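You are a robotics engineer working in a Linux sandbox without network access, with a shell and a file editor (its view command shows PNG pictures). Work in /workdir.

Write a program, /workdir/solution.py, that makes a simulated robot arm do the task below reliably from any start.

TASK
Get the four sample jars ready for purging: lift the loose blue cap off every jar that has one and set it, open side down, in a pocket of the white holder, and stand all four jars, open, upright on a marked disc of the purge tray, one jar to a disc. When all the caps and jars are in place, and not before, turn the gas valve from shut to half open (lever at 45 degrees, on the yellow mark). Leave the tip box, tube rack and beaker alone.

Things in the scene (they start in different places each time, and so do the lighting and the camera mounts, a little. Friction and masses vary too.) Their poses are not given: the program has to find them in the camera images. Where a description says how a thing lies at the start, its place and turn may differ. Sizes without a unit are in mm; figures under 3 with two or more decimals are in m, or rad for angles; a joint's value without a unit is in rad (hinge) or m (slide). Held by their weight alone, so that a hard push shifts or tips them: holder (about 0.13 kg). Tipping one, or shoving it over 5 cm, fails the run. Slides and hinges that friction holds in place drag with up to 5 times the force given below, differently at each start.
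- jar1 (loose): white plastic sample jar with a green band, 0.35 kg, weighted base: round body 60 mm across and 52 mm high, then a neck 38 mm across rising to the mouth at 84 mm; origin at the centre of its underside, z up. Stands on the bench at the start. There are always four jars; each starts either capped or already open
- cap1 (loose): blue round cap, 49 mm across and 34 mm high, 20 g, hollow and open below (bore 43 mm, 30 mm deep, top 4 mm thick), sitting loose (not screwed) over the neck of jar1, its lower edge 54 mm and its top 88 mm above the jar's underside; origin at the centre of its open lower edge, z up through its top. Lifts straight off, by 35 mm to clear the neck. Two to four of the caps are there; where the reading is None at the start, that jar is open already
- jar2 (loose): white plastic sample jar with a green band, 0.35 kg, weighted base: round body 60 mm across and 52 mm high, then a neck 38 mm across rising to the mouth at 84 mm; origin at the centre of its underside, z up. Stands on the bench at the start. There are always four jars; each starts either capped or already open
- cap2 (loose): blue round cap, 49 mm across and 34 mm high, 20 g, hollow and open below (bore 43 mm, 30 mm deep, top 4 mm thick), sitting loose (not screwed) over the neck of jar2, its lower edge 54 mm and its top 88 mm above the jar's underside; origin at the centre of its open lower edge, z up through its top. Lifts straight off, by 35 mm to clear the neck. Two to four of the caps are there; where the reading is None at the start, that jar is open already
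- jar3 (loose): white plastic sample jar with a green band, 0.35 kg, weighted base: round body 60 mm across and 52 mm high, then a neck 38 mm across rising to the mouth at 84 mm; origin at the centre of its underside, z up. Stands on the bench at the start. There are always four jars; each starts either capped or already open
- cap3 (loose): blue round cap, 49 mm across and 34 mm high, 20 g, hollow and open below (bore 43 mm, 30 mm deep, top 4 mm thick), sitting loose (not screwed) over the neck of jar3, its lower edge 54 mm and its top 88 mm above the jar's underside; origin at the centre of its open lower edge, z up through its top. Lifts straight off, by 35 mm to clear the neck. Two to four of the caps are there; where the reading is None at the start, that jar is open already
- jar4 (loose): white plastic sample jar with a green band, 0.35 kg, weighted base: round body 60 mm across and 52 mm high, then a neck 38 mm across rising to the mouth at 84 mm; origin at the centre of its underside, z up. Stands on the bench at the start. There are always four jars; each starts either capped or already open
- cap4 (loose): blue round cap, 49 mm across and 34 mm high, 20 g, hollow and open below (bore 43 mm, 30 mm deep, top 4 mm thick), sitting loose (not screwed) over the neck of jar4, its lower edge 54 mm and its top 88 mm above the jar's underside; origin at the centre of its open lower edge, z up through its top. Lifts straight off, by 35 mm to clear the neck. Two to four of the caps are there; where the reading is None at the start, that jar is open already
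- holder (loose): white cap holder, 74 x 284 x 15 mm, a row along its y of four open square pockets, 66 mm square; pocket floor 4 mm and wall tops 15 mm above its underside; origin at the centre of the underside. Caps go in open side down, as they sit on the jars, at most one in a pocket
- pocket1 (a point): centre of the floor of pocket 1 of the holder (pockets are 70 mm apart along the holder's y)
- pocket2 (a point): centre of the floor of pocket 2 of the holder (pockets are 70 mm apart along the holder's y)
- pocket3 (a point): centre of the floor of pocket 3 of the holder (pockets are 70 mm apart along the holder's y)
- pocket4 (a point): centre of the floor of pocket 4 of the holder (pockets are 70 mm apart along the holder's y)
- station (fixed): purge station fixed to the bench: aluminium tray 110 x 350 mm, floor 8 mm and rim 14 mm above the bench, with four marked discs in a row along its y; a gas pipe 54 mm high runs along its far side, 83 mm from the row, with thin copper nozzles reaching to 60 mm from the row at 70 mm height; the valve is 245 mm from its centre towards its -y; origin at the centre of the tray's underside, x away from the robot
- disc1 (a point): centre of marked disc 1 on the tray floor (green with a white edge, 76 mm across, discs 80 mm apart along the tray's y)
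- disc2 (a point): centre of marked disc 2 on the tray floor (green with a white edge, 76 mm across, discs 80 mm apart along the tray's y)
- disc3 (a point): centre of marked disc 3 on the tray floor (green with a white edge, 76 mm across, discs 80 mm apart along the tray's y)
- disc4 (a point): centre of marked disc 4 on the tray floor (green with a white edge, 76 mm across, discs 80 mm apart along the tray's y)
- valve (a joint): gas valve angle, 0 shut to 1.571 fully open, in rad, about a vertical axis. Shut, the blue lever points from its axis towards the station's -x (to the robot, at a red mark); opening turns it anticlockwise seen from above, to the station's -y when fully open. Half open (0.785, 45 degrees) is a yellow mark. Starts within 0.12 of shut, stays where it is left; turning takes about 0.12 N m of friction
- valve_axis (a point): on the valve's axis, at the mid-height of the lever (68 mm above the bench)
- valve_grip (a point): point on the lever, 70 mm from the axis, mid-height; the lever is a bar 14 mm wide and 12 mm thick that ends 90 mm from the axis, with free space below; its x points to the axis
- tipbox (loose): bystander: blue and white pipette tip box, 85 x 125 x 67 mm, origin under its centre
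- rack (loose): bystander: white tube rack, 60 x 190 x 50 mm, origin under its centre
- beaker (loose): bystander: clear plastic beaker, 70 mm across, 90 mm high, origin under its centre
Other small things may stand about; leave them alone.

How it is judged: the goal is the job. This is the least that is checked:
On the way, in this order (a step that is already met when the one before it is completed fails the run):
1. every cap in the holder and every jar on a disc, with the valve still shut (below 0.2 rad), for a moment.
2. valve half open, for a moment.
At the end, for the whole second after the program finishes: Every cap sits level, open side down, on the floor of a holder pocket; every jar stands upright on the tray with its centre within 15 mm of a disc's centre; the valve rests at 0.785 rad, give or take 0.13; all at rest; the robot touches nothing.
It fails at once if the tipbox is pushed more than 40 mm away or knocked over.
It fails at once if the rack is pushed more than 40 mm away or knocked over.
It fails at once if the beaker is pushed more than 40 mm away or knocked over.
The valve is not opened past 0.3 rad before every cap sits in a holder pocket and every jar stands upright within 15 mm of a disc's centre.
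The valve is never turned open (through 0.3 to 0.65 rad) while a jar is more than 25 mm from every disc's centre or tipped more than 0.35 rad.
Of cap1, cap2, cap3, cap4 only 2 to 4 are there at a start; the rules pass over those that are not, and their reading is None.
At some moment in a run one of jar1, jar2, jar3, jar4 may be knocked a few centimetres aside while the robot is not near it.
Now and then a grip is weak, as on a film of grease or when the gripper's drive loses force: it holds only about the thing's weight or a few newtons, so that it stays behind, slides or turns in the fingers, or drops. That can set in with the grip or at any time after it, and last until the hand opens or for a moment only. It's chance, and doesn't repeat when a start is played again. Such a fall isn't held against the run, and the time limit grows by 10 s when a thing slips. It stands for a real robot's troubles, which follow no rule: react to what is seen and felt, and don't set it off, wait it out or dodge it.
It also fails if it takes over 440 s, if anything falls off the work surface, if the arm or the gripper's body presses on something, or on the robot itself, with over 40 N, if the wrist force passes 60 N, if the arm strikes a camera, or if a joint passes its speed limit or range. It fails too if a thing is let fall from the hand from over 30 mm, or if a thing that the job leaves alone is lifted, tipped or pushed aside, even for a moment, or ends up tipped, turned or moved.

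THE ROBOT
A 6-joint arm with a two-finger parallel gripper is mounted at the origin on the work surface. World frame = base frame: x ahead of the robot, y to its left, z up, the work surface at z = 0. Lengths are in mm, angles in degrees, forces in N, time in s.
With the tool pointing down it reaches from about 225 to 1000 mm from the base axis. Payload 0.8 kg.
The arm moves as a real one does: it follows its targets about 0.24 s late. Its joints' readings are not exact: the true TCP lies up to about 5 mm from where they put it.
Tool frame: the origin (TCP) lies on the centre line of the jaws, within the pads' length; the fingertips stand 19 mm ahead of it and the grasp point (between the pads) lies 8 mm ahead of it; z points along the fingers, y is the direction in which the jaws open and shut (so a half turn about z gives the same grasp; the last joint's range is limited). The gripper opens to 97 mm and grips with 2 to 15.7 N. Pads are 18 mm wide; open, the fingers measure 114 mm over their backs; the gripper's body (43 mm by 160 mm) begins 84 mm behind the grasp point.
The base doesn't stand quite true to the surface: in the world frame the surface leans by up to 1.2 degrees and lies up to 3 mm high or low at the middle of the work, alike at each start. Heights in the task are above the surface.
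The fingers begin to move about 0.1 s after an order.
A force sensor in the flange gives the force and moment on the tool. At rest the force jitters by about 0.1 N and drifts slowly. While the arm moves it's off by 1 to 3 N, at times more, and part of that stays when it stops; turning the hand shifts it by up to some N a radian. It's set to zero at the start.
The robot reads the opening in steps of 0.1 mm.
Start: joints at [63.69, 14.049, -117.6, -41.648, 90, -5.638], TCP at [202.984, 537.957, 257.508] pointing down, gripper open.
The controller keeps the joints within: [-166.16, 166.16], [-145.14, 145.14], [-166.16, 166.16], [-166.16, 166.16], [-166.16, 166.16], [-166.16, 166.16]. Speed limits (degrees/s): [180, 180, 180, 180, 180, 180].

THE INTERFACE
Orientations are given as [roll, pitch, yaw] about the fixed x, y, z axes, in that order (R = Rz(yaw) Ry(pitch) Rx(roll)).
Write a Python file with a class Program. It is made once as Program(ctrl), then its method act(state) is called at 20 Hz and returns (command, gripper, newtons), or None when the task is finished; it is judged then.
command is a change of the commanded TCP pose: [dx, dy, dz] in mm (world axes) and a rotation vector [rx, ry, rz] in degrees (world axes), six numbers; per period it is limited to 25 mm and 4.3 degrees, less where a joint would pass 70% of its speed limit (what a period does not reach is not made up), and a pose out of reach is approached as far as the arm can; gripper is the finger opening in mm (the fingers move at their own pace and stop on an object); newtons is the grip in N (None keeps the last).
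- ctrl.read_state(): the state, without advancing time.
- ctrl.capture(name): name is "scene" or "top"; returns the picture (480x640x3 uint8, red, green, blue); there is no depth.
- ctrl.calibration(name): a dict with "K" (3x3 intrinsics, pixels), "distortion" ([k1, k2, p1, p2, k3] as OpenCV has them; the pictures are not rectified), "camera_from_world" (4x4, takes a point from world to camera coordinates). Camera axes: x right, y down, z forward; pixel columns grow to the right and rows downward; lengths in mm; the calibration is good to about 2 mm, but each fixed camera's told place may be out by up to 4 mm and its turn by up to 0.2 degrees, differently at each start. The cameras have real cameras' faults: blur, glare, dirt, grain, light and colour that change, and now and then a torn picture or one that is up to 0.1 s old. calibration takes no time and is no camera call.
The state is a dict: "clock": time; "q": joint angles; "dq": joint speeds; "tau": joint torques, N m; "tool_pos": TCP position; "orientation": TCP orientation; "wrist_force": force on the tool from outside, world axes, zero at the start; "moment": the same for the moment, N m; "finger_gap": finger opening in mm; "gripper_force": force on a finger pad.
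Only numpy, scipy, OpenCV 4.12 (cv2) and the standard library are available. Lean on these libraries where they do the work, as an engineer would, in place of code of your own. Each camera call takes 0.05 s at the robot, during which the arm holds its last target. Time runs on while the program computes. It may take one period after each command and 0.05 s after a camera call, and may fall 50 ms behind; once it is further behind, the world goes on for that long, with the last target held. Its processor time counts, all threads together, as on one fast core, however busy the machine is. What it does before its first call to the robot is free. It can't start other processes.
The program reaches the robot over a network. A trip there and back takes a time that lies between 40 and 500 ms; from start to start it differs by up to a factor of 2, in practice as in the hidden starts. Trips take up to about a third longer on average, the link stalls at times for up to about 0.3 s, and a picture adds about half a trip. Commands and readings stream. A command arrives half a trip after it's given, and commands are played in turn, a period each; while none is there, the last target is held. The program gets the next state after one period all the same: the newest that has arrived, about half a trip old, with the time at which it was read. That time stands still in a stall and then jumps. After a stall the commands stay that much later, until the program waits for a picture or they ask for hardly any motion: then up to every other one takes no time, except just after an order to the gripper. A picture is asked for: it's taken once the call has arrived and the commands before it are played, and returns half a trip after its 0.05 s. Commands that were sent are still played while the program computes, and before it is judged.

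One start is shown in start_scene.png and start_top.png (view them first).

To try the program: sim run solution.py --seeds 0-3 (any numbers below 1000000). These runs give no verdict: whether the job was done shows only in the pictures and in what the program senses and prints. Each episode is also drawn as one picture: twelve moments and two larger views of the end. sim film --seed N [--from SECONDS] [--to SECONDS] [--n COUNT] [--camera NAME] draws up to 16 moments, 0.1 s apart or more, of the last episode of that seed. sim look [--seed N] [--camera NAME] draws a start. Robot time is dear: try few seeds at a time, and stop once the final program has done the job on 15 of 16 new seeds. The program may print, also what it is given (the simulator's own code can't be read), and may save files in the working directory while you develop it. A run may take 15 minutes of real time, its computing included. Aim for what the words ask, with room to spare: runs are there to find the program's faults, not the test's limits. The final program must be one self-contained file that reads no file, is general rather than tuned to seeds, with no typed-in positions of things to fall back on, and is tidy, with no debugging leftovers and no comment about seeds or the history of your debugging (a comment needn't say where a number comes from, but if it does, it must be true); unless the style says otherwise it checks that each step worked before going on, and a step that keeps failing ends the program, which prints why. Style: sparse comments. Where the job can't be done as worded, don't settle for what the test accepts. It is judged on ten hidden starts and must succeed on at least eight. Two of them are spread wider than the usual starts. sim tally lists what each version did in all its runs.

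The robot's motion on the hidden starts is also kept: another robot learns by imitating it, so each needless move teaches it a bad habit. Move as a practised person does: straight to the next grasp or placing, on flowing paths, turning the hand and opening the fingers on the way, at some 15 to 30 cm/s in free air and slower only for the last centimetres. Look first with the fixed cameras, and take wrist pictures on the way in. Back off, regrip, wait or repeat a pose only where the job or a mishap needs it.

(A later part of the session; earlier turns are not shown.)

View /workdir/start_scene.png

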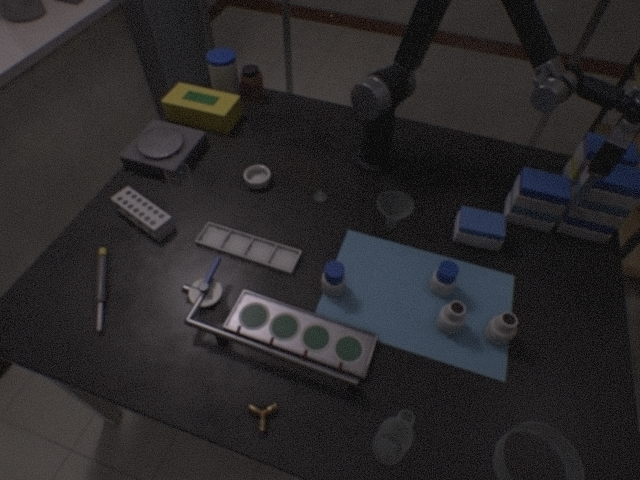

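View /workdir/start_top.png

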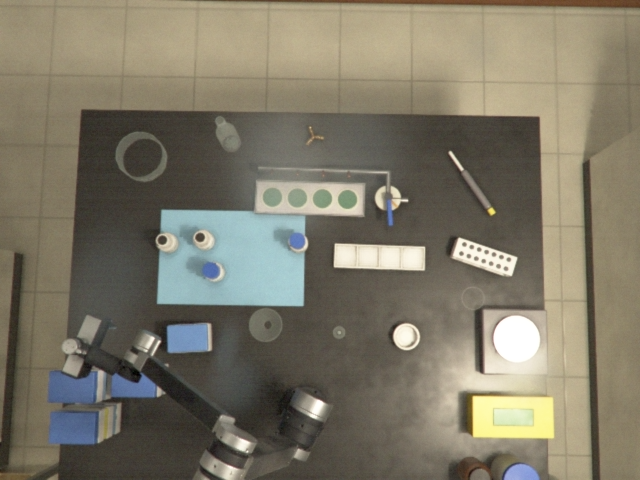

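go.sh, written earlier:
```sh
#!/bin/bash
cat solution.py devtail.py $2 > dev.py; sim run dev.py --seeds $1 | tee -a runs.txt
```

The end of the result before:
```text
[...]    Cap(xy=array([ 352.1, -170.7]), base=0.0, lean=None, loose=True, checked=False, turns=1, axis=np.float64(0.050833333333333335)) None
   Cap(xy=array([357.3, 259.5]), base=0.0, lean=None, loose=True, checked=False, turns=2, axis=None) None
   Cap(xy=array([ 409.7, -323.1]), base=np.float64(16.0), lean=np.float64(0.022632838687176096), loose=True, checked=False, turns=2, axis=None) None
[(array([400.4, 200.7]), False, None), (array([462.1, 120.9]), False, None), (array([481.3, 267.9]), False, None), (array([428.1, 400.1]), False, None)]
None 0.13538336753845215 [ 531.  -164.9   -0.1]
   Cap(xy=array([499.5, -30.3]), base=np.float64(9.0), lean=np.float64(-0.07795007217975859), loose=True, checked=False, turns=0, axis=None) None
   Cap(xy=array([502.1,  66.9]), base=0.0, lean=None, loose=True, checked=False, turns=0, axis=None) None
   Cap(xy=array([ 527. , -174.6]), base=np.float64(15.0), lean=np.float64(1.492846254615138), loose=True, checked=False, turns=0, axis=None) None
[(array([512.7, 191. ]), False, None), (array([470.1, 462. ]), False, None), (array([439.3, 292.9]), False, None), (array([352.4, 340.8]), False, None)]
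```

```bash
cd /workdir; python3 - <<'E'
s=open('solution.py').read()
a='''        yaw = np.arctan2(place[1], place[0]) - np.pi / 2 if cap.turns else 0.0
'''
b='''        heading = np.arctan2(place[1], place[0])
        yaw = heading + np.copysign(np.pi / 2, self.arm.pose[3] - heading) if cap.turns else 0.0
'''
assert a in s;open('solution.py','w').write(s.replace(a,b))
E
sed 's/PLAN/{0:0.85,3:0.6}/' drop.py > d1.py; ./go.sh 12,16 d1.py
```

```text
seed 12: ran (139.08 s, 1.22 s of it while the program computed)
  peaks (forces smoothed over 0.04 s; joint_speed as a share of its limit): {'wrist_N': 21.19, 'joint_speed': 0.41}
  printed:
    key 539412
    survey [] []
    forced drop 49 8.75 [ 479. -220.   80.   -0.   -0.]
    9.9 s: a cap slipped
    survey [([482.0, -284.0], 9, 2, True, True)] []
    26.3 s: turning over a fallen cap
    survey [([546.0, 14.0], 0, 0, True, False)] []
    survey [([469.0, -297.0], 4, 0, False, False)] []
    forced drop 38 63.3667 [613.  32. 123.  -0.   0.]
    64.5 s: a jar slipped
    survey [([469.0, -297.0], 4, 0, False, False)] [([578.0, 46.0], 5)]
    Done: caps in the holder, jars on the discs, valve half open.
    t 136.25
seed 16: ran (172.02 s, 1.34 s of it while the program computed)
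  peaks (forces smoothed over 0.04 s; joint_speed as a share of its limit): {'wrist_N': 12.04, 'joint_speed': 0.43}
  printed:
    key 278613
    survey [] []
    forced drop 49 8.425 [ 454. -306.   80.   -0.   -0.]
    9.6 s: a cap slipped
    survey [([426.0, -316.0], 17, 2, True, True)] []
    30.1 s: turning over a fallen cap
    survey [([472.0, 16.0], 0, 0, True, False)] []
    forced drop 49 53.6 [ 448. -231.   80.   -0.    0.]
    54.7 s: a cap slipped
    survey [([426.0, -255.0], 17, 2, True, True)] []
    66.5 s: a cap slipped
    survey [([425.0, -249.0], 16, 2, True, True)] []
    80.6 s: turning over a fallen cap
    survey [([472.0, 16.0], 0, 0, True, False)] []
    survey [([433.0, -375.0], 4, 0, False, False)] []
    132.3 s: a cap slipped
    Done: caps in the holder, jars on the discs, valve half open.
    t 169.55
seed 12 drawn, picture: /workdir/pics/film_34_12.png
seed 16 drawn, picture: /workdir/pics/film_34_16.png
2 run
```

View /workdir/pics/film_34_16.png

```bash
cd /workdir; sim film --seed 12 --from 22 --to 36 --n 16; python3 an.py 539412 278613 | grep -v '^t.*\[203'; python3 lg.py 278613 63.5 66.3 2;  python3 lg.py 278613 130.6 132.3
```

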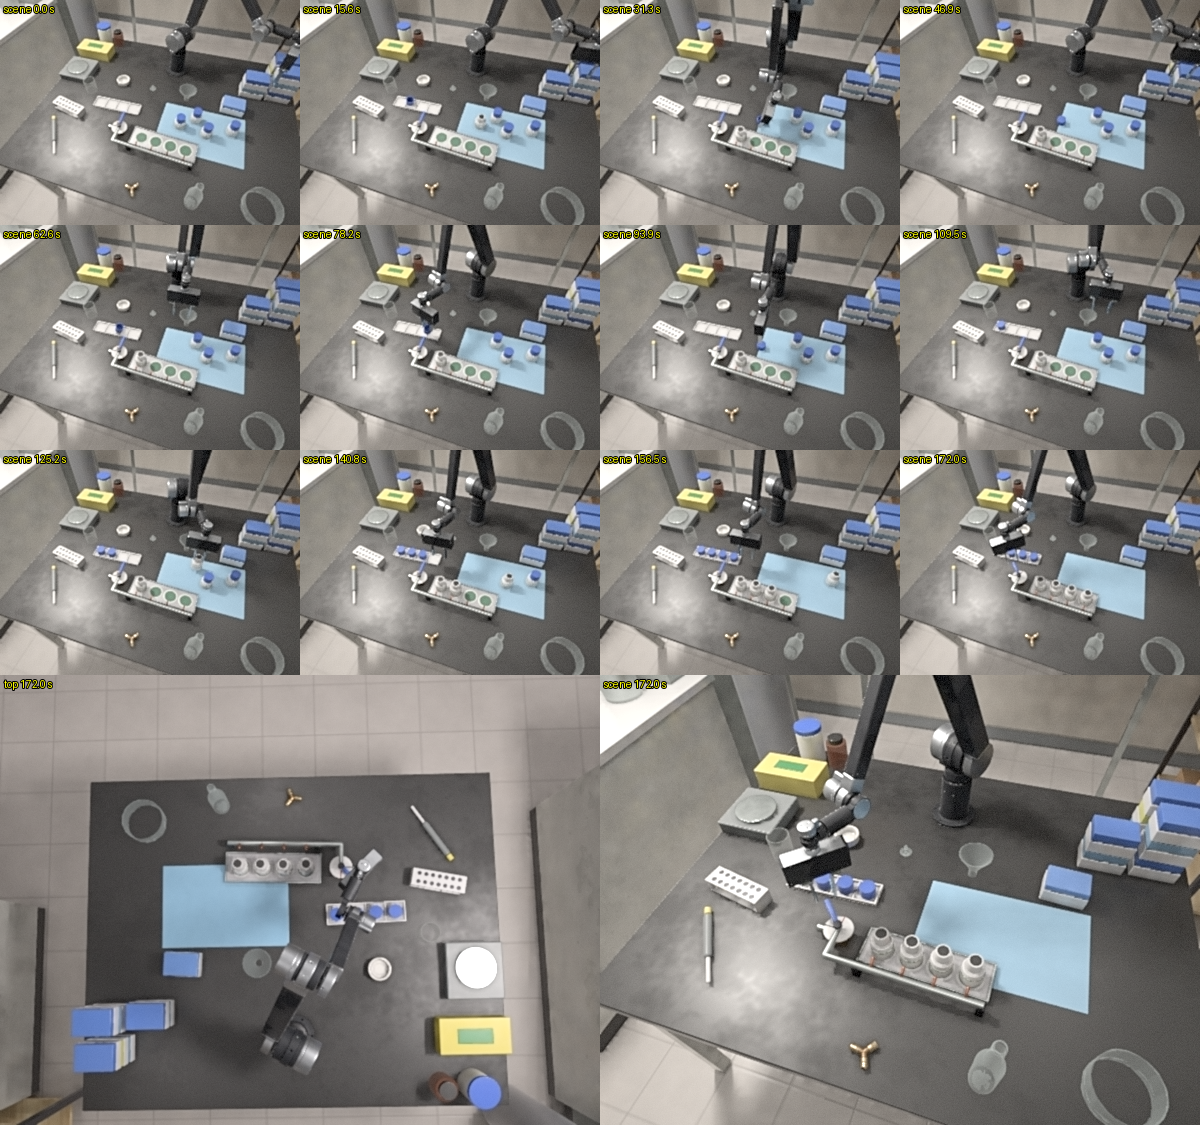

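```text
picture: /workdir/pics/part_0_12.png
== 539412
s 5.1 0 [539. 257.] hC0.06(4,3) hC-0.01(6,-6) hC0.49(4,0) hC0.66(1,-0)
s 15.2 1 [203. 538.] C-0.17(-2,-13) C0.73(0,-0) C0.57(3,0) C-0.07(-10,-8)
s 16.6 1 [203. 538.] C-0.15(-2,-13) C0.73(-1,-0) C0.59(3,1) C-0.10(-8,0)
s 43.8 1 [203. 538.] C0.72(1,-1) C0.59(-0,-1) C0.45(2,0) J0.84(-1,0) p0.72(4,-1)
s 57.9 1 [203. 538.] C0.72(0,-1) C0.59(-0,-1) C0.47(1,-0) J0.84(-1,0) p0.73(-1,1)
s 61.0 1 [535. 255.] hC0.09(0,-2) hC0.72(-4,-2) hC-0.13(1,1) hJ0.82(-1,0) p0.75(-2,2)
s 69.5 1 [203. 538.] C0.72(-0,-1) C0.58(-2,-1) C0.47(2,-0) J0.02(-13,3) p0.73(-2,2)
s 73.2 1 [578.  46.] C0.71(0,-1) C0.55(-1,-1) C0.44(2,0) hJ0.76(-1,1) p0.73(-2,1)
s 83.7 1 [419. 203.] hC0.67(-1,-1) C0.61(-2,-1) hC0.42(2,1) D0.93(3,-3) p0.74(-1,2)
s 92.0 1 [419. 203.] hJ0.83(-2,-1) C0.58(-1,-2) hC0.45(2,1) D0.93(4,-3) p0.61(-2,1) p0.72(-3,2)
s 100.0 1 [439. 318.] D0.92(0,-0) hC0.59(-1,-2) hC0.45(2,0) D0.93(4,-2) p0.63(-3,0) p0.72(-2,2)
s 108.7 1 [439. 318.] D0.92(0,-0) hC0.73(-2,-2) hJ0.79(-2,-1) D0.93(4,-2) p0.61(-2,1) p0.64(-3,0) p0.74(-3,1)
s 116.4 1 [481. 360.] D0.92(0,-0) hC0.68(-1,-1) D0.92(0,0) D0.93(4,-3) p0.62(-2,0) p0.64(-5,1) p0.73(-3,1)
s 124.8 1 [481. 360.] D0.93(0,-0) hJ0.79(-3,-1) D0.92(0,0) D0.93(4,-2) p0.63(-3,0) p0.63(-3,1) p0.67(-4,0) p0.75(-5,1)
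s 132.4 1 [ 583. -239.] D0.93(0,-0) D0.91(-0,0) D0.93(0,0) D0.94(4,-3) hp0.00(2,-8) hp0.33(-3,0) hp0.67(-4,0) p0.74(-5,0)
s 136.9 1 [ 600. -283.] D0.93(0,-0) D0.91(-0,0) D0.93(0,0) D0.93(4,-2) hp0.64(-3,-0) hp0.62(-2,1) p0.67(-4,-1) p0.73(-4,1) valve 0.70/0.758
t 137.6 1 [ 600. -283.] D0.92(1,-1) D0.89(0,-1) D0.91(1,-1) D0.93(5,-3) hp-0.02(-3,-12) hp0.55(-2,0) p0.90(-2,-1) p0.90(-4,-1) valve 0.02/0.715
== 278613
s 5.0 0 [463. 120.] C0.50(1,-1) hC0.49(-1,-1) hC0.48(2,-0) C0.34(0,-1)
s 14.8 1 [203. 538.] C0.56(2,-3) C0.58(-1,-2) C-0.06(-13,-7) C0.38(2,-2)
s 17.9 1 [462. 121.] hC0.54(-0,-1) C0.47(2,-1) C0.31(-0,-1) hJ0.76(-1,0) p0.44(-4,-3)
s 47.2 1 [203. 538.] C0.57(-2,-2) C0.55(1,-2) C0.34(2,-1) D0.82(2,0) p0.62(5,0)
s 59.9 1 [203. 538.] C0.56(-2,-1) C0.58(2,-2) C0.35(3,-2) D0.83(1,-0) p0.00(-9,12)
s 71.1 1 [203. 538.] C0.58(0,-2) C0.59(-2,-2) C0.37(2,-2) D0.81(2,0) p0.42(-7,2)
s 97.4 1 [203. 538.] C0.57(-3,-2) C0.59(1,-4) C0.35(2,-1) D0.81(2,0) p0.60(5,0)
s 111.7 1 [203. 538.] C0.58(1,-2) C0.57(-0,-1) C0.35(2,-1) D0.82(2,0) p0.51(-4,3)
s 114.5 1 [402. 201.] hC0.55(-1,-2) C0.58(1,-2) C0.29(-1,-1) D0.80(2,0) p0.53(-3,0)
s 123.2 1 [402. 201.] hJ0.69(0,-1) C0.57(2,-2) C0.30(-0,-0) D0.82(1,0) p0.49(-3,-1) p0.51(-4,2)
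s 130.1 1 [483. 268.] D0.84(-1,1) hC0.52(2,-1) hC0.28(2,0) D0.83(2,0) p0.48(-3,1) p0.48(-3,2)
s 133.6 1 [483. 268.] D0.85(-1,1) hC0.53(1,0) hC0.29(2,-1) D0.82(2,0) p0.50(-4,-0) p0.48(-4,3)
s 142.5 1 [483. 268.] D0.85(-1,1) hJ0.68(-2,-1) hC0.32(2,0) D0.82(2,0) p0.45(-2,1) p0.47(-3,2) p0.54(-3,2)
s 149.3 1 [430. 398.] D0.82(-1,1) D0.85(0,0) hC0.32(1,-0) D0.82(2,0) p0.50(-0,2) p0.45(-2,3) p0.52(-2,2)
s 158.4 1 [430. 398.] D0.84(-1,1) D0.86(0,1) hJ0.51(-1,-0) D0.81(2,0) p0.50(-4,-1) p0.43(-1,3) p0.55(-4,1) p0.56(-2,2)
s 165.7 1 [ 525. -187.] D0.77(-1,1) D0.84(0,0) D0.82(0,0) D0.77(2,0) hp0.45(-1,2) hp0.36(6,3) hp0.36(-1,2) hp0.50(-1,1)
s 170.0 1 [ 544. -233.] D0.87(-0,1) D0.84(0,0) D0.82(0,0) D0.72(2,0) hp-0.03(-15,7) hp0.18(10,9) hp0.52(-4,1) hp0.55(-2,2) valve 0.62/0.750
t 170.6 1 [ 544. -233.] D0.90(-1,2) D0.90(0,1) D0.91(0,1) D0.90(2,2) hp0.85(1,-0) hp0.83(0,1) hp-0.05(6,3) hp0.52(-2,2) valve 0.05/0.648
63.58 [ 425.5 -254.    68.3   -0.    -0. ] [ 401.7 -167.6  100.3    0.1] [-3.5  1.6  0.9] 75.0 75.0 0.0
63.70 [ 425.6 -254.2   66.6   -0.    -0. ] [ 410.3 -198.3   93.5    0.1] [-2.7  2.9  0.3] 75.0 75.0 0.0
63.78 [ 425.6 -254.3   64.9   -0.    -0. ] [ 415.1 -215.7   89.5    0. ] [-3.2  2.2 -0.7] 75.0 75.0 0.0
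63.91 [ 425.6 -254.4   63.2   -0.    -0. ] [ 420.7 -235.5   83.     0. ] [-3.5  1.5  0.2] 75.0 75.0 0.0
64.00 [ 425.6 -254.5   61.5   -0.    -0. ] [ 422.5 -244.    77.    -0. ] [-3.8  2.3 -0.2] 75.0 75.0 0.0
64.10 [ 425.7 -254.5   59.8   -0.    -0. ] [ 423.9 -249.2   72.3   -0. ] [-4.2  2.  -0.1] 75.0 75.0 0.0
64.17 [ 425.7 -254.6   58.1   -0.    -0. ] [ 424.5 -251.3   69.9   -0. ] [-4.   1.8 -0.3] 75.0 75.0 0.0
64.28 [ 425.7 -254.6   56.4   -0.    -0. ] [ 425.1 -252.9   67.4   -0. ] [-3.5  2.3  0. ] 75.0 75.0 0.0
64.40 [ 425.7 -254.6   54.7   -0.    -0. ] [ 425.6 -253.8   65.3   -0. ] [-3.7  2.3  0.1] 75.0 75.0 0.0
64.49 [ 425.7 -254.6   53.    -0.    -0. ] [ 425.7 -254.2   63.8   -0. ] [-3.6  2.6  0.4] 75.0 75.0 0.0
64.58 [ 425.7 -254.6   51.3   -0.    -0. ] [ 425.8 -254.4   62.4   -0. ] [-3.8  2.3  0.6] 75.0 75.0 0.0
64.71 [ 425.7 -254.6   49.6   -0.    -0. ] [ 425.9 -254.6   60.2   -0. ] [-3.8  2.3  0.2] 75.0 75.0 0.0
64.80 [ 425.7 -254.6   47.9   -0.    -0. ] [ 425.9 -254.7   58.6   -0. ] [-3.6  1.9  0.5] 75.0 75.0 0.0
64.91 [ 425.7 -254.6   46.2   -0.    -0. ] [ 425.9 -254.8   56.8   -0. ] [-3.9  1.9  0.4] 75.0 75.0 0.0
65.00 [ 425.7 -254.6   45.1   -0.    -0. ] [ 426.  -254.9   55.2   -0. ] [-3.9  2.5  0.3] 75.0 75.0 0.0
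65.09 [ 425.7 -254.6   45.    -0.     0. ] [ 426.  -254.9   53.7   -0. ] [-3.6  2.4  0.4] 41 75.0 0.0
65.17 [ 425.7 -254.6   45.    -0.     0. ] [ 426.1 -254.9   52.3   -0. ] [-4.2  2.2  0.2] 41 75.0 0.0
65.28 [ 425.7 -254.6   45.    -0.     0. ] [ 426.1 -255.    50.5   -0. ] [-3.7  1.8  0.1] 41 75.0 0.0
65.37 [ 425.7 -254.6   46.3   -0.     0. ] [ 426.1 -255.    49.    -0. ] [-3.9  2.2  0.3] 41 75.0 0.0
65.44 [ 425.7 -254.6   51.7   -0.     0. ] [ 426.1 -255.    47.8   -0. ] [-3.4  1.6  0.3] 41 75.0 0.0
65.59 [ 425.7 -254.6   58.6   -0.     0. ] [ 426.1 -255.    45.9   -0. ] [-3.8  2.1  0. ] 41 72.6 0.0
65.67 [ 425.8 -254.4   65.6   -0.1    0. ] [ 426.1 -255.    45.4   -0. ] [-4.   2.2  0.4] 41 63.6 0.0
65.80 [ 426.2 -253.5   72.3   -0.4    0. ] [ 426.3 -255.1   45.3   -0. ] [-4.   2.8  2.3] 41 49.2 6.1
65.89 [ 427.6 -250.5   77.5   -1.4    0. ] [ 426.3 -255.1   45.4   -0. ] [-4.1  2.8  2.3] 41 49.2 6.1
65.97 [ 430.6 -243.8   79.7   -3.7    0. ] [ 426.2 -255.    45.3   -0. ] [-3.8  1.9  4. ] 41 49.2 6.6
66.06 [ 434.9 -233.    80.    -7.4    0. ] [ 425.3 -254.5   46.1   -0. ] [-4.5  1.   5. ] 41 47.0 6.0
66.18 [ 438.1 -224.8   88.   -10.1    0. ] [ 425.  -254.2   53.    -0. ] [-3.6  2.5 -0.7] 41 41.5 0.0
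66.30 [ 439.5 -221.3  100.   -11.3    0. ] [ 425.2 -254.3   61.8   -0.1] [-3.6  2.2 -0.4] 41 41.0 0.0
130.64 [483.3 268.4  82.    0.    0. ] [483.8 268.2 115.4  -0. ] [-4.3  1.5  0.6] 75.0 75.0 0.0
130.68 [483.3 268.4  82.    0.    0. ] [483.7 268.2 113.8  -0. ] [-3.9  1.7  0.5] 41 75.0 0.0
130.73 [483.3 268.4  82.    0.    0. ] [483.6 268.2 111.3  -0. ] [-4.4  2.2  0.5] 41 75.0 0.0
130.78 [483.3 268.4  82.    0.    0. ] [483.5 268.2 108.2  -0. ] [-4.   1.6  0.8] 41 75.0 0.0
130.85 [483.3 268.4  82.    0.    0. ] [483.5 268.2 103.5  -0. ] [-3.6  1.6  0.4] 41 75.0 0.0
130.90 [483.3 268.4  82.    0.    0. ] [483.4 268.2  99.6  -0. ] [-4.3  1.4  0.4] 41 75.0 0.0
130.93 [483.3 268.4  82.3   0.    0. ] [483.4 268.1  97.   -0. ] [-4.1  1.5 -0.1] 41 75.0 0.0
130.98 [483.3 268.4  83.4   0.    0. ] [483.3 268.1  93.4  -0. ] [-4.1  2.   0.2] 41 75.0 0.0
131.05 [483.3 268.4  85.6   0.    0. ] [483.2 268.   89.2  -0. ] [-4.   1.9  0.1] 41 75.0 0.0
131.10 [483.3 268.4  88.7   0.    0. ] [483.1 268.   86.8  -0. ] [-3.7  1.6  0.2] 41 75.0 0.0
131.15 [483.3 268.4  92.2   0.    0. ] [483.1 268.   85.   -0. ] [-3.8  1.7  0.7] 41 74.4 0.0
131.18 [483.3 268.4  95.7   0.    0. ] [483.1 268.   84.3  -0. ] [-3.9  1.9  0.7] 41 72.6 0.0
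131.25 [483.3 268.4  99.1   0.    0. ] [483.3 268.1  83.1  -0. ] [-3.8  2.   0.5] 41 63.6 0.0
131.29 [483.3 268.4 102.6   0.    0. ] [483.4 268.1  82.8  -0. ] [-3.6  1.9  0.4] 41 57.8 0.0
131.34 [483.3 268.4 106.1   0.    0. ] [483.4 268.1  82.6  -0. ] [-3.5  1.9  0.3] 41 50.5 0.1
131.38 [483.2 268.4 109.6   0.    0. ] [483.6 268.1  82.6  -0. ] [-4.1  0.6  1.8] 41 48.9 7.0
131.45 [483.2 268.3 113.6   0.    0. ] [483.6 268.1  82.6  -0. ] [-4.4  0.5  2. ] 41 48.9 7.0
131.50 [483.2 268.  118.4   0.    0. ] [483.6 268.1  82.6  -0. ] [-4.4  0.5  1.8] 41 48.9 7.0
131.56 [483.1 267.1 123.4   0.    0. ] [483.6 268.1  82.5  -0. ] [-3.2  1.2  0.3] 41 48.6 2.9
131.60 [483.  265.5 127.8   0.    0. ] [482.9 267.9  82.1  -0. ] [-3.7  1.8 -0.4] 41 48.8 1.5
131.65 [482.7 262.7 130.8   0.    0. ] [482.1 267.5  82.5  -0. ] [-4.2  1.6 -0.5] 41 48.8 1.3
131.68 [482.3 258.4 132.6   0.    0. ] [481.8 267.4  83.7  -0. ] [-3.7  1.8 -0.3] 41 48.8 1.3
131.73 [481.8 252.4 133.5   0.    0. ] [481.5 267.2  86.5  -0. ] [-3.8  1.8 -0.4] 41 48.8 1.3
131.79 [481.2 244.8 133.9   0.    0. ] [481.2 267.1  90.6  -0. ] [-3.5  1.8  0.1] 41 48.8 1.3
131.84 [480.5 235.4 134.    0.    0. ] [480.9 267.   94.3  -0. ] [-3.8  2.1 -0.4] 41 48.8 1.3
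131.91 [479.9 225.1 133.8   0.    0. ] [480.4 266.8  99.2  -0. ] [-3.7  2.2 -0.6] 41 44.8 0.0
131.96 [479.3 216.9 136.8   0.    0. ] [480.2 266.7 103.   -0. ] [-3.6  1.7 -0.1] 41 42.3 0.0
132.01 [478.9 210.7 141.8   0.    0. ] [480.5 266.8 107.4  -0. ] [-3.9  1.4 -0.3] 41 41.5 0.0
132.03 [478.7 206.5 147.8   0.    0. ] [480.8 266.9 109.7  -0. ] [-3.5  1.5 -0.8] 41 41.3 0.0
132.08 [478.5 204.5 153.8   0.    0. ] [481.3 267.1 114.6  -0. ] [-3.9  1.2 -0.6] 41 41.0 0.0
132.12 [478.5 204.5 158.8   0.    0. ] [481.4 267.2 117.7  -0. ] [-3.4  1.7 -0.2] 41 41.0 0.0
132.17 [478.5 204.5 161.8   0.    0. ] [481.3 266.9 122.1   0.1] [-3.7  2.7  0.4] 41 41.0 0.0
132.24 [478.5 204.5 162.8   0.    0. ] [482.5 264.2 128.2   0.2] [-5.   2.7  0.1] 41 41.0 0.0
132.28 [478.5 204.7 162.7   0.    0. ] [484.2 261.5 131.3   0.3] [-4.1  2.6  0.9] 41 41.0 0.0
```

View /workdir/pics/part_0_12.png

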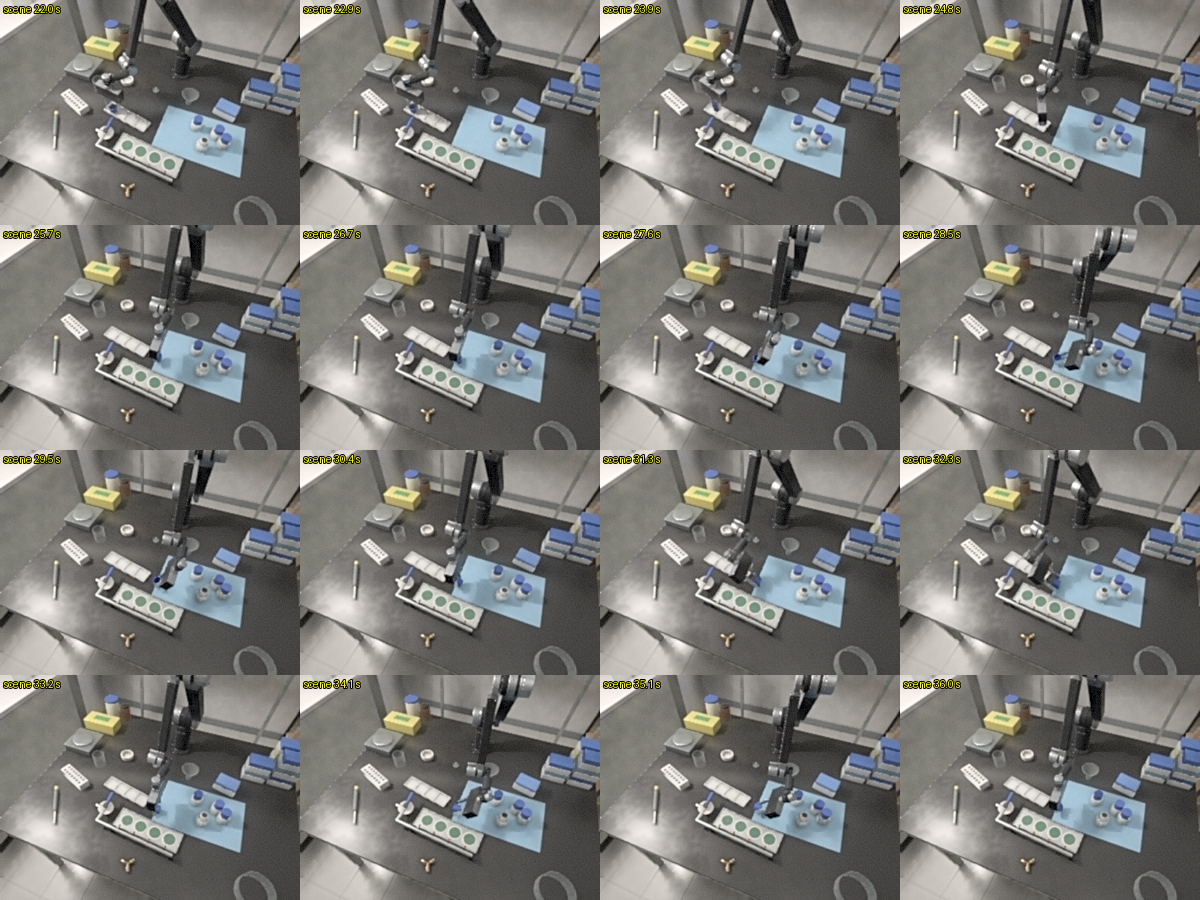

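```bash
cd /workdir; sed -i 's/range(2)/range(1)/; s#data/q#data/r#' probe.py; sim run probe.py --seeds 100-147 | grep -c ran
cat > t7.py <<'E'
import pickle,glob
import solution as S
from solution import *
np.set_printoptions(precision=1,suppress=True,linewidth=200)
ims=[];A=[]
for i,f in enumerate(sorted(glob.glob('data/*.pkl'))):
    d=pickle.load(open(f,'rb'))
    b=Bench(Camera(d['top_cal']),Camera(d['scene_cal']))
    V=[View(c,d[n][0]) for c,n in zip(b.cameras,('top','scene'))]
    m=b.discover(V)
    if m: print(i,f,'MISSING',m);continue
    F=[s for sh in(CAP.raised(54),MOUTH) for s in search(V,sh,b.open_ground(),6)]
    T=[s for s in F if distance([j.xy for j in b.jars],s.pose).min()<10 and (s.shape.cue=='blue')==min(b.jars,key=lambda j:distance(j.xy,s.pose)).capped];X=[s for s in F if s not in T] if 0 else [s for s in F if all(s is not t for t in T)]
    x=max(X,key=lambda s:s.scores.sum());t=min(T,key=lambda s:s.scores.sum())
    poses = grid(np.arange(*WORK_X, 10.0), np.arange(-420, 330, 10.0), np.radians(np.arange(-45, 46, 5.0)))
    H=search(V,HOLDER,poses[np.abs(local(b.station, poses[:, :2])[:, 0]) > 85],2)
    st=Sighting.near(V,DISC_ROW,b.station,4)
    A.append(np.r_[t.scores.sum(),x.scores.sum(),min(s.scores[0] for s in T),min(s.scores[1] for s in T),H[0].scores,H[1].scores.sum(),st.scores])
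    if t.scores.sum()<1.0 or x.scores.sum()>.65 or H[0].scores.min()<.25 or b.tip_box is None or distance(*H[0].poses)>4:
        print(i,'true %.2f/%.2f d%.0f'%(*t.scores,distance(*t.poses)),'false %s %.2f/%.2f d%.0f'%(x.shape.cue,*x.scores,distance(*x.poses)),local(b.station,x.pose[:2]),'holder %.2f/%.2f'%tuple(H[0].scores),(H[0].poses[1]-H[0].poses[0])[:2],'2nd %.2f/%.2f'%tuple(H[1].scores),'box',b.tip_box is not None)
    im=cv2.remap(d['top'][0],*b.cameras[0].maps,cv2.INTER_LINEAR)
    pr=lambda p:np.int32(b.cameras[0].project(np.array(p,float)).round())
    p=Program.__new__(Program);p.bench=b;p.begun=None
    if b.tip_box is not None: cv2.polylines(im,[pr(np.c_[placed(b.tip_box,[(42,62),(42,-62),(-42,-62),(-42,62)]),[67]*4])],True,(255,0,255))
    cv2.polylines(im,[pr(np.c_[placed(b.holder,[(37,142),(37,-142),(-37,-142),(-37,142)]),[15]*4])],True,(255,0,0))
    hi=[]
    while not all(map(b.on_disc,b.jars)):
        j=p.next_jar()
        if j.capped:
            g=p.free_pocket(j.xy);_,pts=route(np.r_[j.xy,54],np.r_[g,4],b.obstacles(),30,52,b.area);j.capped=False;b.caps.append(Cap(g));col=(255,128,0)
        else:
            g=p.free_disc(j);_,pts=route(np.r_[j.xy,0],np.r_[g,8],b.obstacles(j),30,48,b.area);j.xy=g;j.base=8;col=(255,0,0)
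        cv2.polylines(im,[pr(pts)],False,col if pts[25:-1,2].max()<60 else (0,255,0),1,cv2.LINE_AA)
    ims.append(im[130:370,130:490])
A=np.array(A);np.set_printoptions(precision=2);print(A.min(0),A.max(0))
for k in range(0,len(ims),25):
    c=ims[k:k+25];c+=[c[0]*0]*(25-len(c))
    cv2.imwrite(f'pics/plan{k//25}.png',np.vstack([np.hstack(c[r:r+5]) for r in range(0,25,5)])[...,::-1])
E
OMP_NUM_THREADS=1 python3 t7.py
```

View /workdir/pics/plan1.png

```text
48
1 true 0.83/0.79 d1 false dark 0.00/0.56 d10 [ 115.4 -128.3] holder 0.92/0.82 [0.7 4.4] 2nd 0.45/0.21 box True
5 true 0.19/0.78 d5 false dark 0.10/0.36 d2 [-381.5 -314.2] holder 0.37/-0.14 [-2.6 -8.5] 2nd 0.07/0.20 box True
6 true 0.82/0.49 d2 false dark 0.28/0.45 d15 [  59.3 -215.3] holder 0.95/0.77 [-1.2  2.3] 2nd 0.13/0.19 box True
8 true 0.58/0.34 d2 false dark 0.21/0.22 d15 [  56.3 -218.3] holder 0.84/0.65 [0.6 1.5] 2nd 0.12/0.14 box True
14 true 0.87/0.71 d1 false dark 0.46/0.28 d11 [  57.3 -199.3] holder 0.87/0.70 [-0.3  0.1] 2nd 0.39/0.31 box True
19 true 0.89/0.73 d2 false dark 0.31/0.47 d1 [-384.8 -233.5] holder 0.82/0.07 [1.  0.8] 2nd 0.23/0.13 box True
21 true 0.89/0.48 d3 false dark 0.24/0.31 d5 [-375.8 -180.8] holder 0.86/-0.15 [-1.5  1.8] 2nd 0.33/-0.02 box True
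26 true 0.87/0.44 d1 false dark 0.48/0.20 d16 [  54.  -137.5] holder 0.91/0.26 [ 1.1 -1.3] 2nd 0.22/0.05 box True
33 true 0.85/0.83 d4 false dark 0.47/0.26 d6 [ -57.2 -228.6] holder 0.81/0.53 [-1.3  1.1] 2nd 0.12/0.01 box True
35 true 0.73/0.88 d1 false dark 0.00/0.67 d19 [121.  158.6] holder 0.88/0.67 [-1.3  1.7] 2nd 0.31/0.19 box True
39 true 0.91/0.80 d3 false dark -0.00/0.70 d10 [ 111.6 -138.7] holder 0.82/0.34 [-1.1 -0. ] 2nd 0.13/0.11 box True
41 true 0.91/0.56 d2 false dark 0.30/0.27 d4 [-305.2 -304.5] holder 0.85/-0.13 [ 1.4 -0.2] 2nd 0.27/-0.30 box True
44 true 0.88/0.32 d3 false dark 0.69/0.04 d12 [57.1 56.6] holder 0.83/0.78 [-0.9  0. ] 2nd 0.23/0.18 box True
49 true 0.89/0.62 d2 false dark 0.34/0.32 d12 [-425.5 -309.6] holder 0.91/-0.07 [-0.5  0.7] 2nd 0.18/-0.07 box True
52 true 0.89/0.26 d0 false dark 0.30/0.28 d7 [-366.7 -234.3] holder 0.86/0.07 [-1.9  0.6] 2nd 0.32/-0.11 box True
53 true 0.64/0.34 d2 false dark 0.24/0.33 d10 [-493.6  435.2] holder 0.91/0.68 [-1.   1.3] 2nd 0.19/0.23 box True
56 true 0.92/0.77 d1 false dark -0.08/0.65 d7 [ 111.7 -138.2] holder 0.92/0.00 [-1.6 -1.9] 2nd 0.26/-0.13 box True
58 true 0.80/0.84 d3 false dark 0.25/0.22 d2 [-465.4  623. ] holder 0.76/0.01 [-2.7  1.4] 2nd 0.16/-0.16 box True
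59 true 0.81/0.75 d2 false dark 0.41/0.25 d4 [  22.3 -541. ] holder 0.74/0.76 [-0.9  0.7] 2nd 0.12/0.14 box True
65 true 0.88/0.80 d3 false dark 0.30/0.29 d4 [-464.   454.5] holder 0.82/0.32 [-4.8  0.1] 2nd 0.15/0.17 box True
66 true 0.88/0.60 d2 false dark 0.56/0.17 d15 [  52.5 -222.3] holder 0.88/0.73 [-0.4  0.9] 2nd 0.20/0.17 box True
67 true 0.91/0.29 d3 false dark 0.44/0.11 d11 [  56.3 -223.7] holder 0.82/0.12 [-2.1 -3.2] 2nd 0.34/-0.05 box True
[ 0.91  0.41  0.19  0.16  0.37 -0.15 -0.03  0.35  0.2 ] [1.71 0.79 0.91 0.87 0.95 0.86 0.7  0.91 0.89]
```

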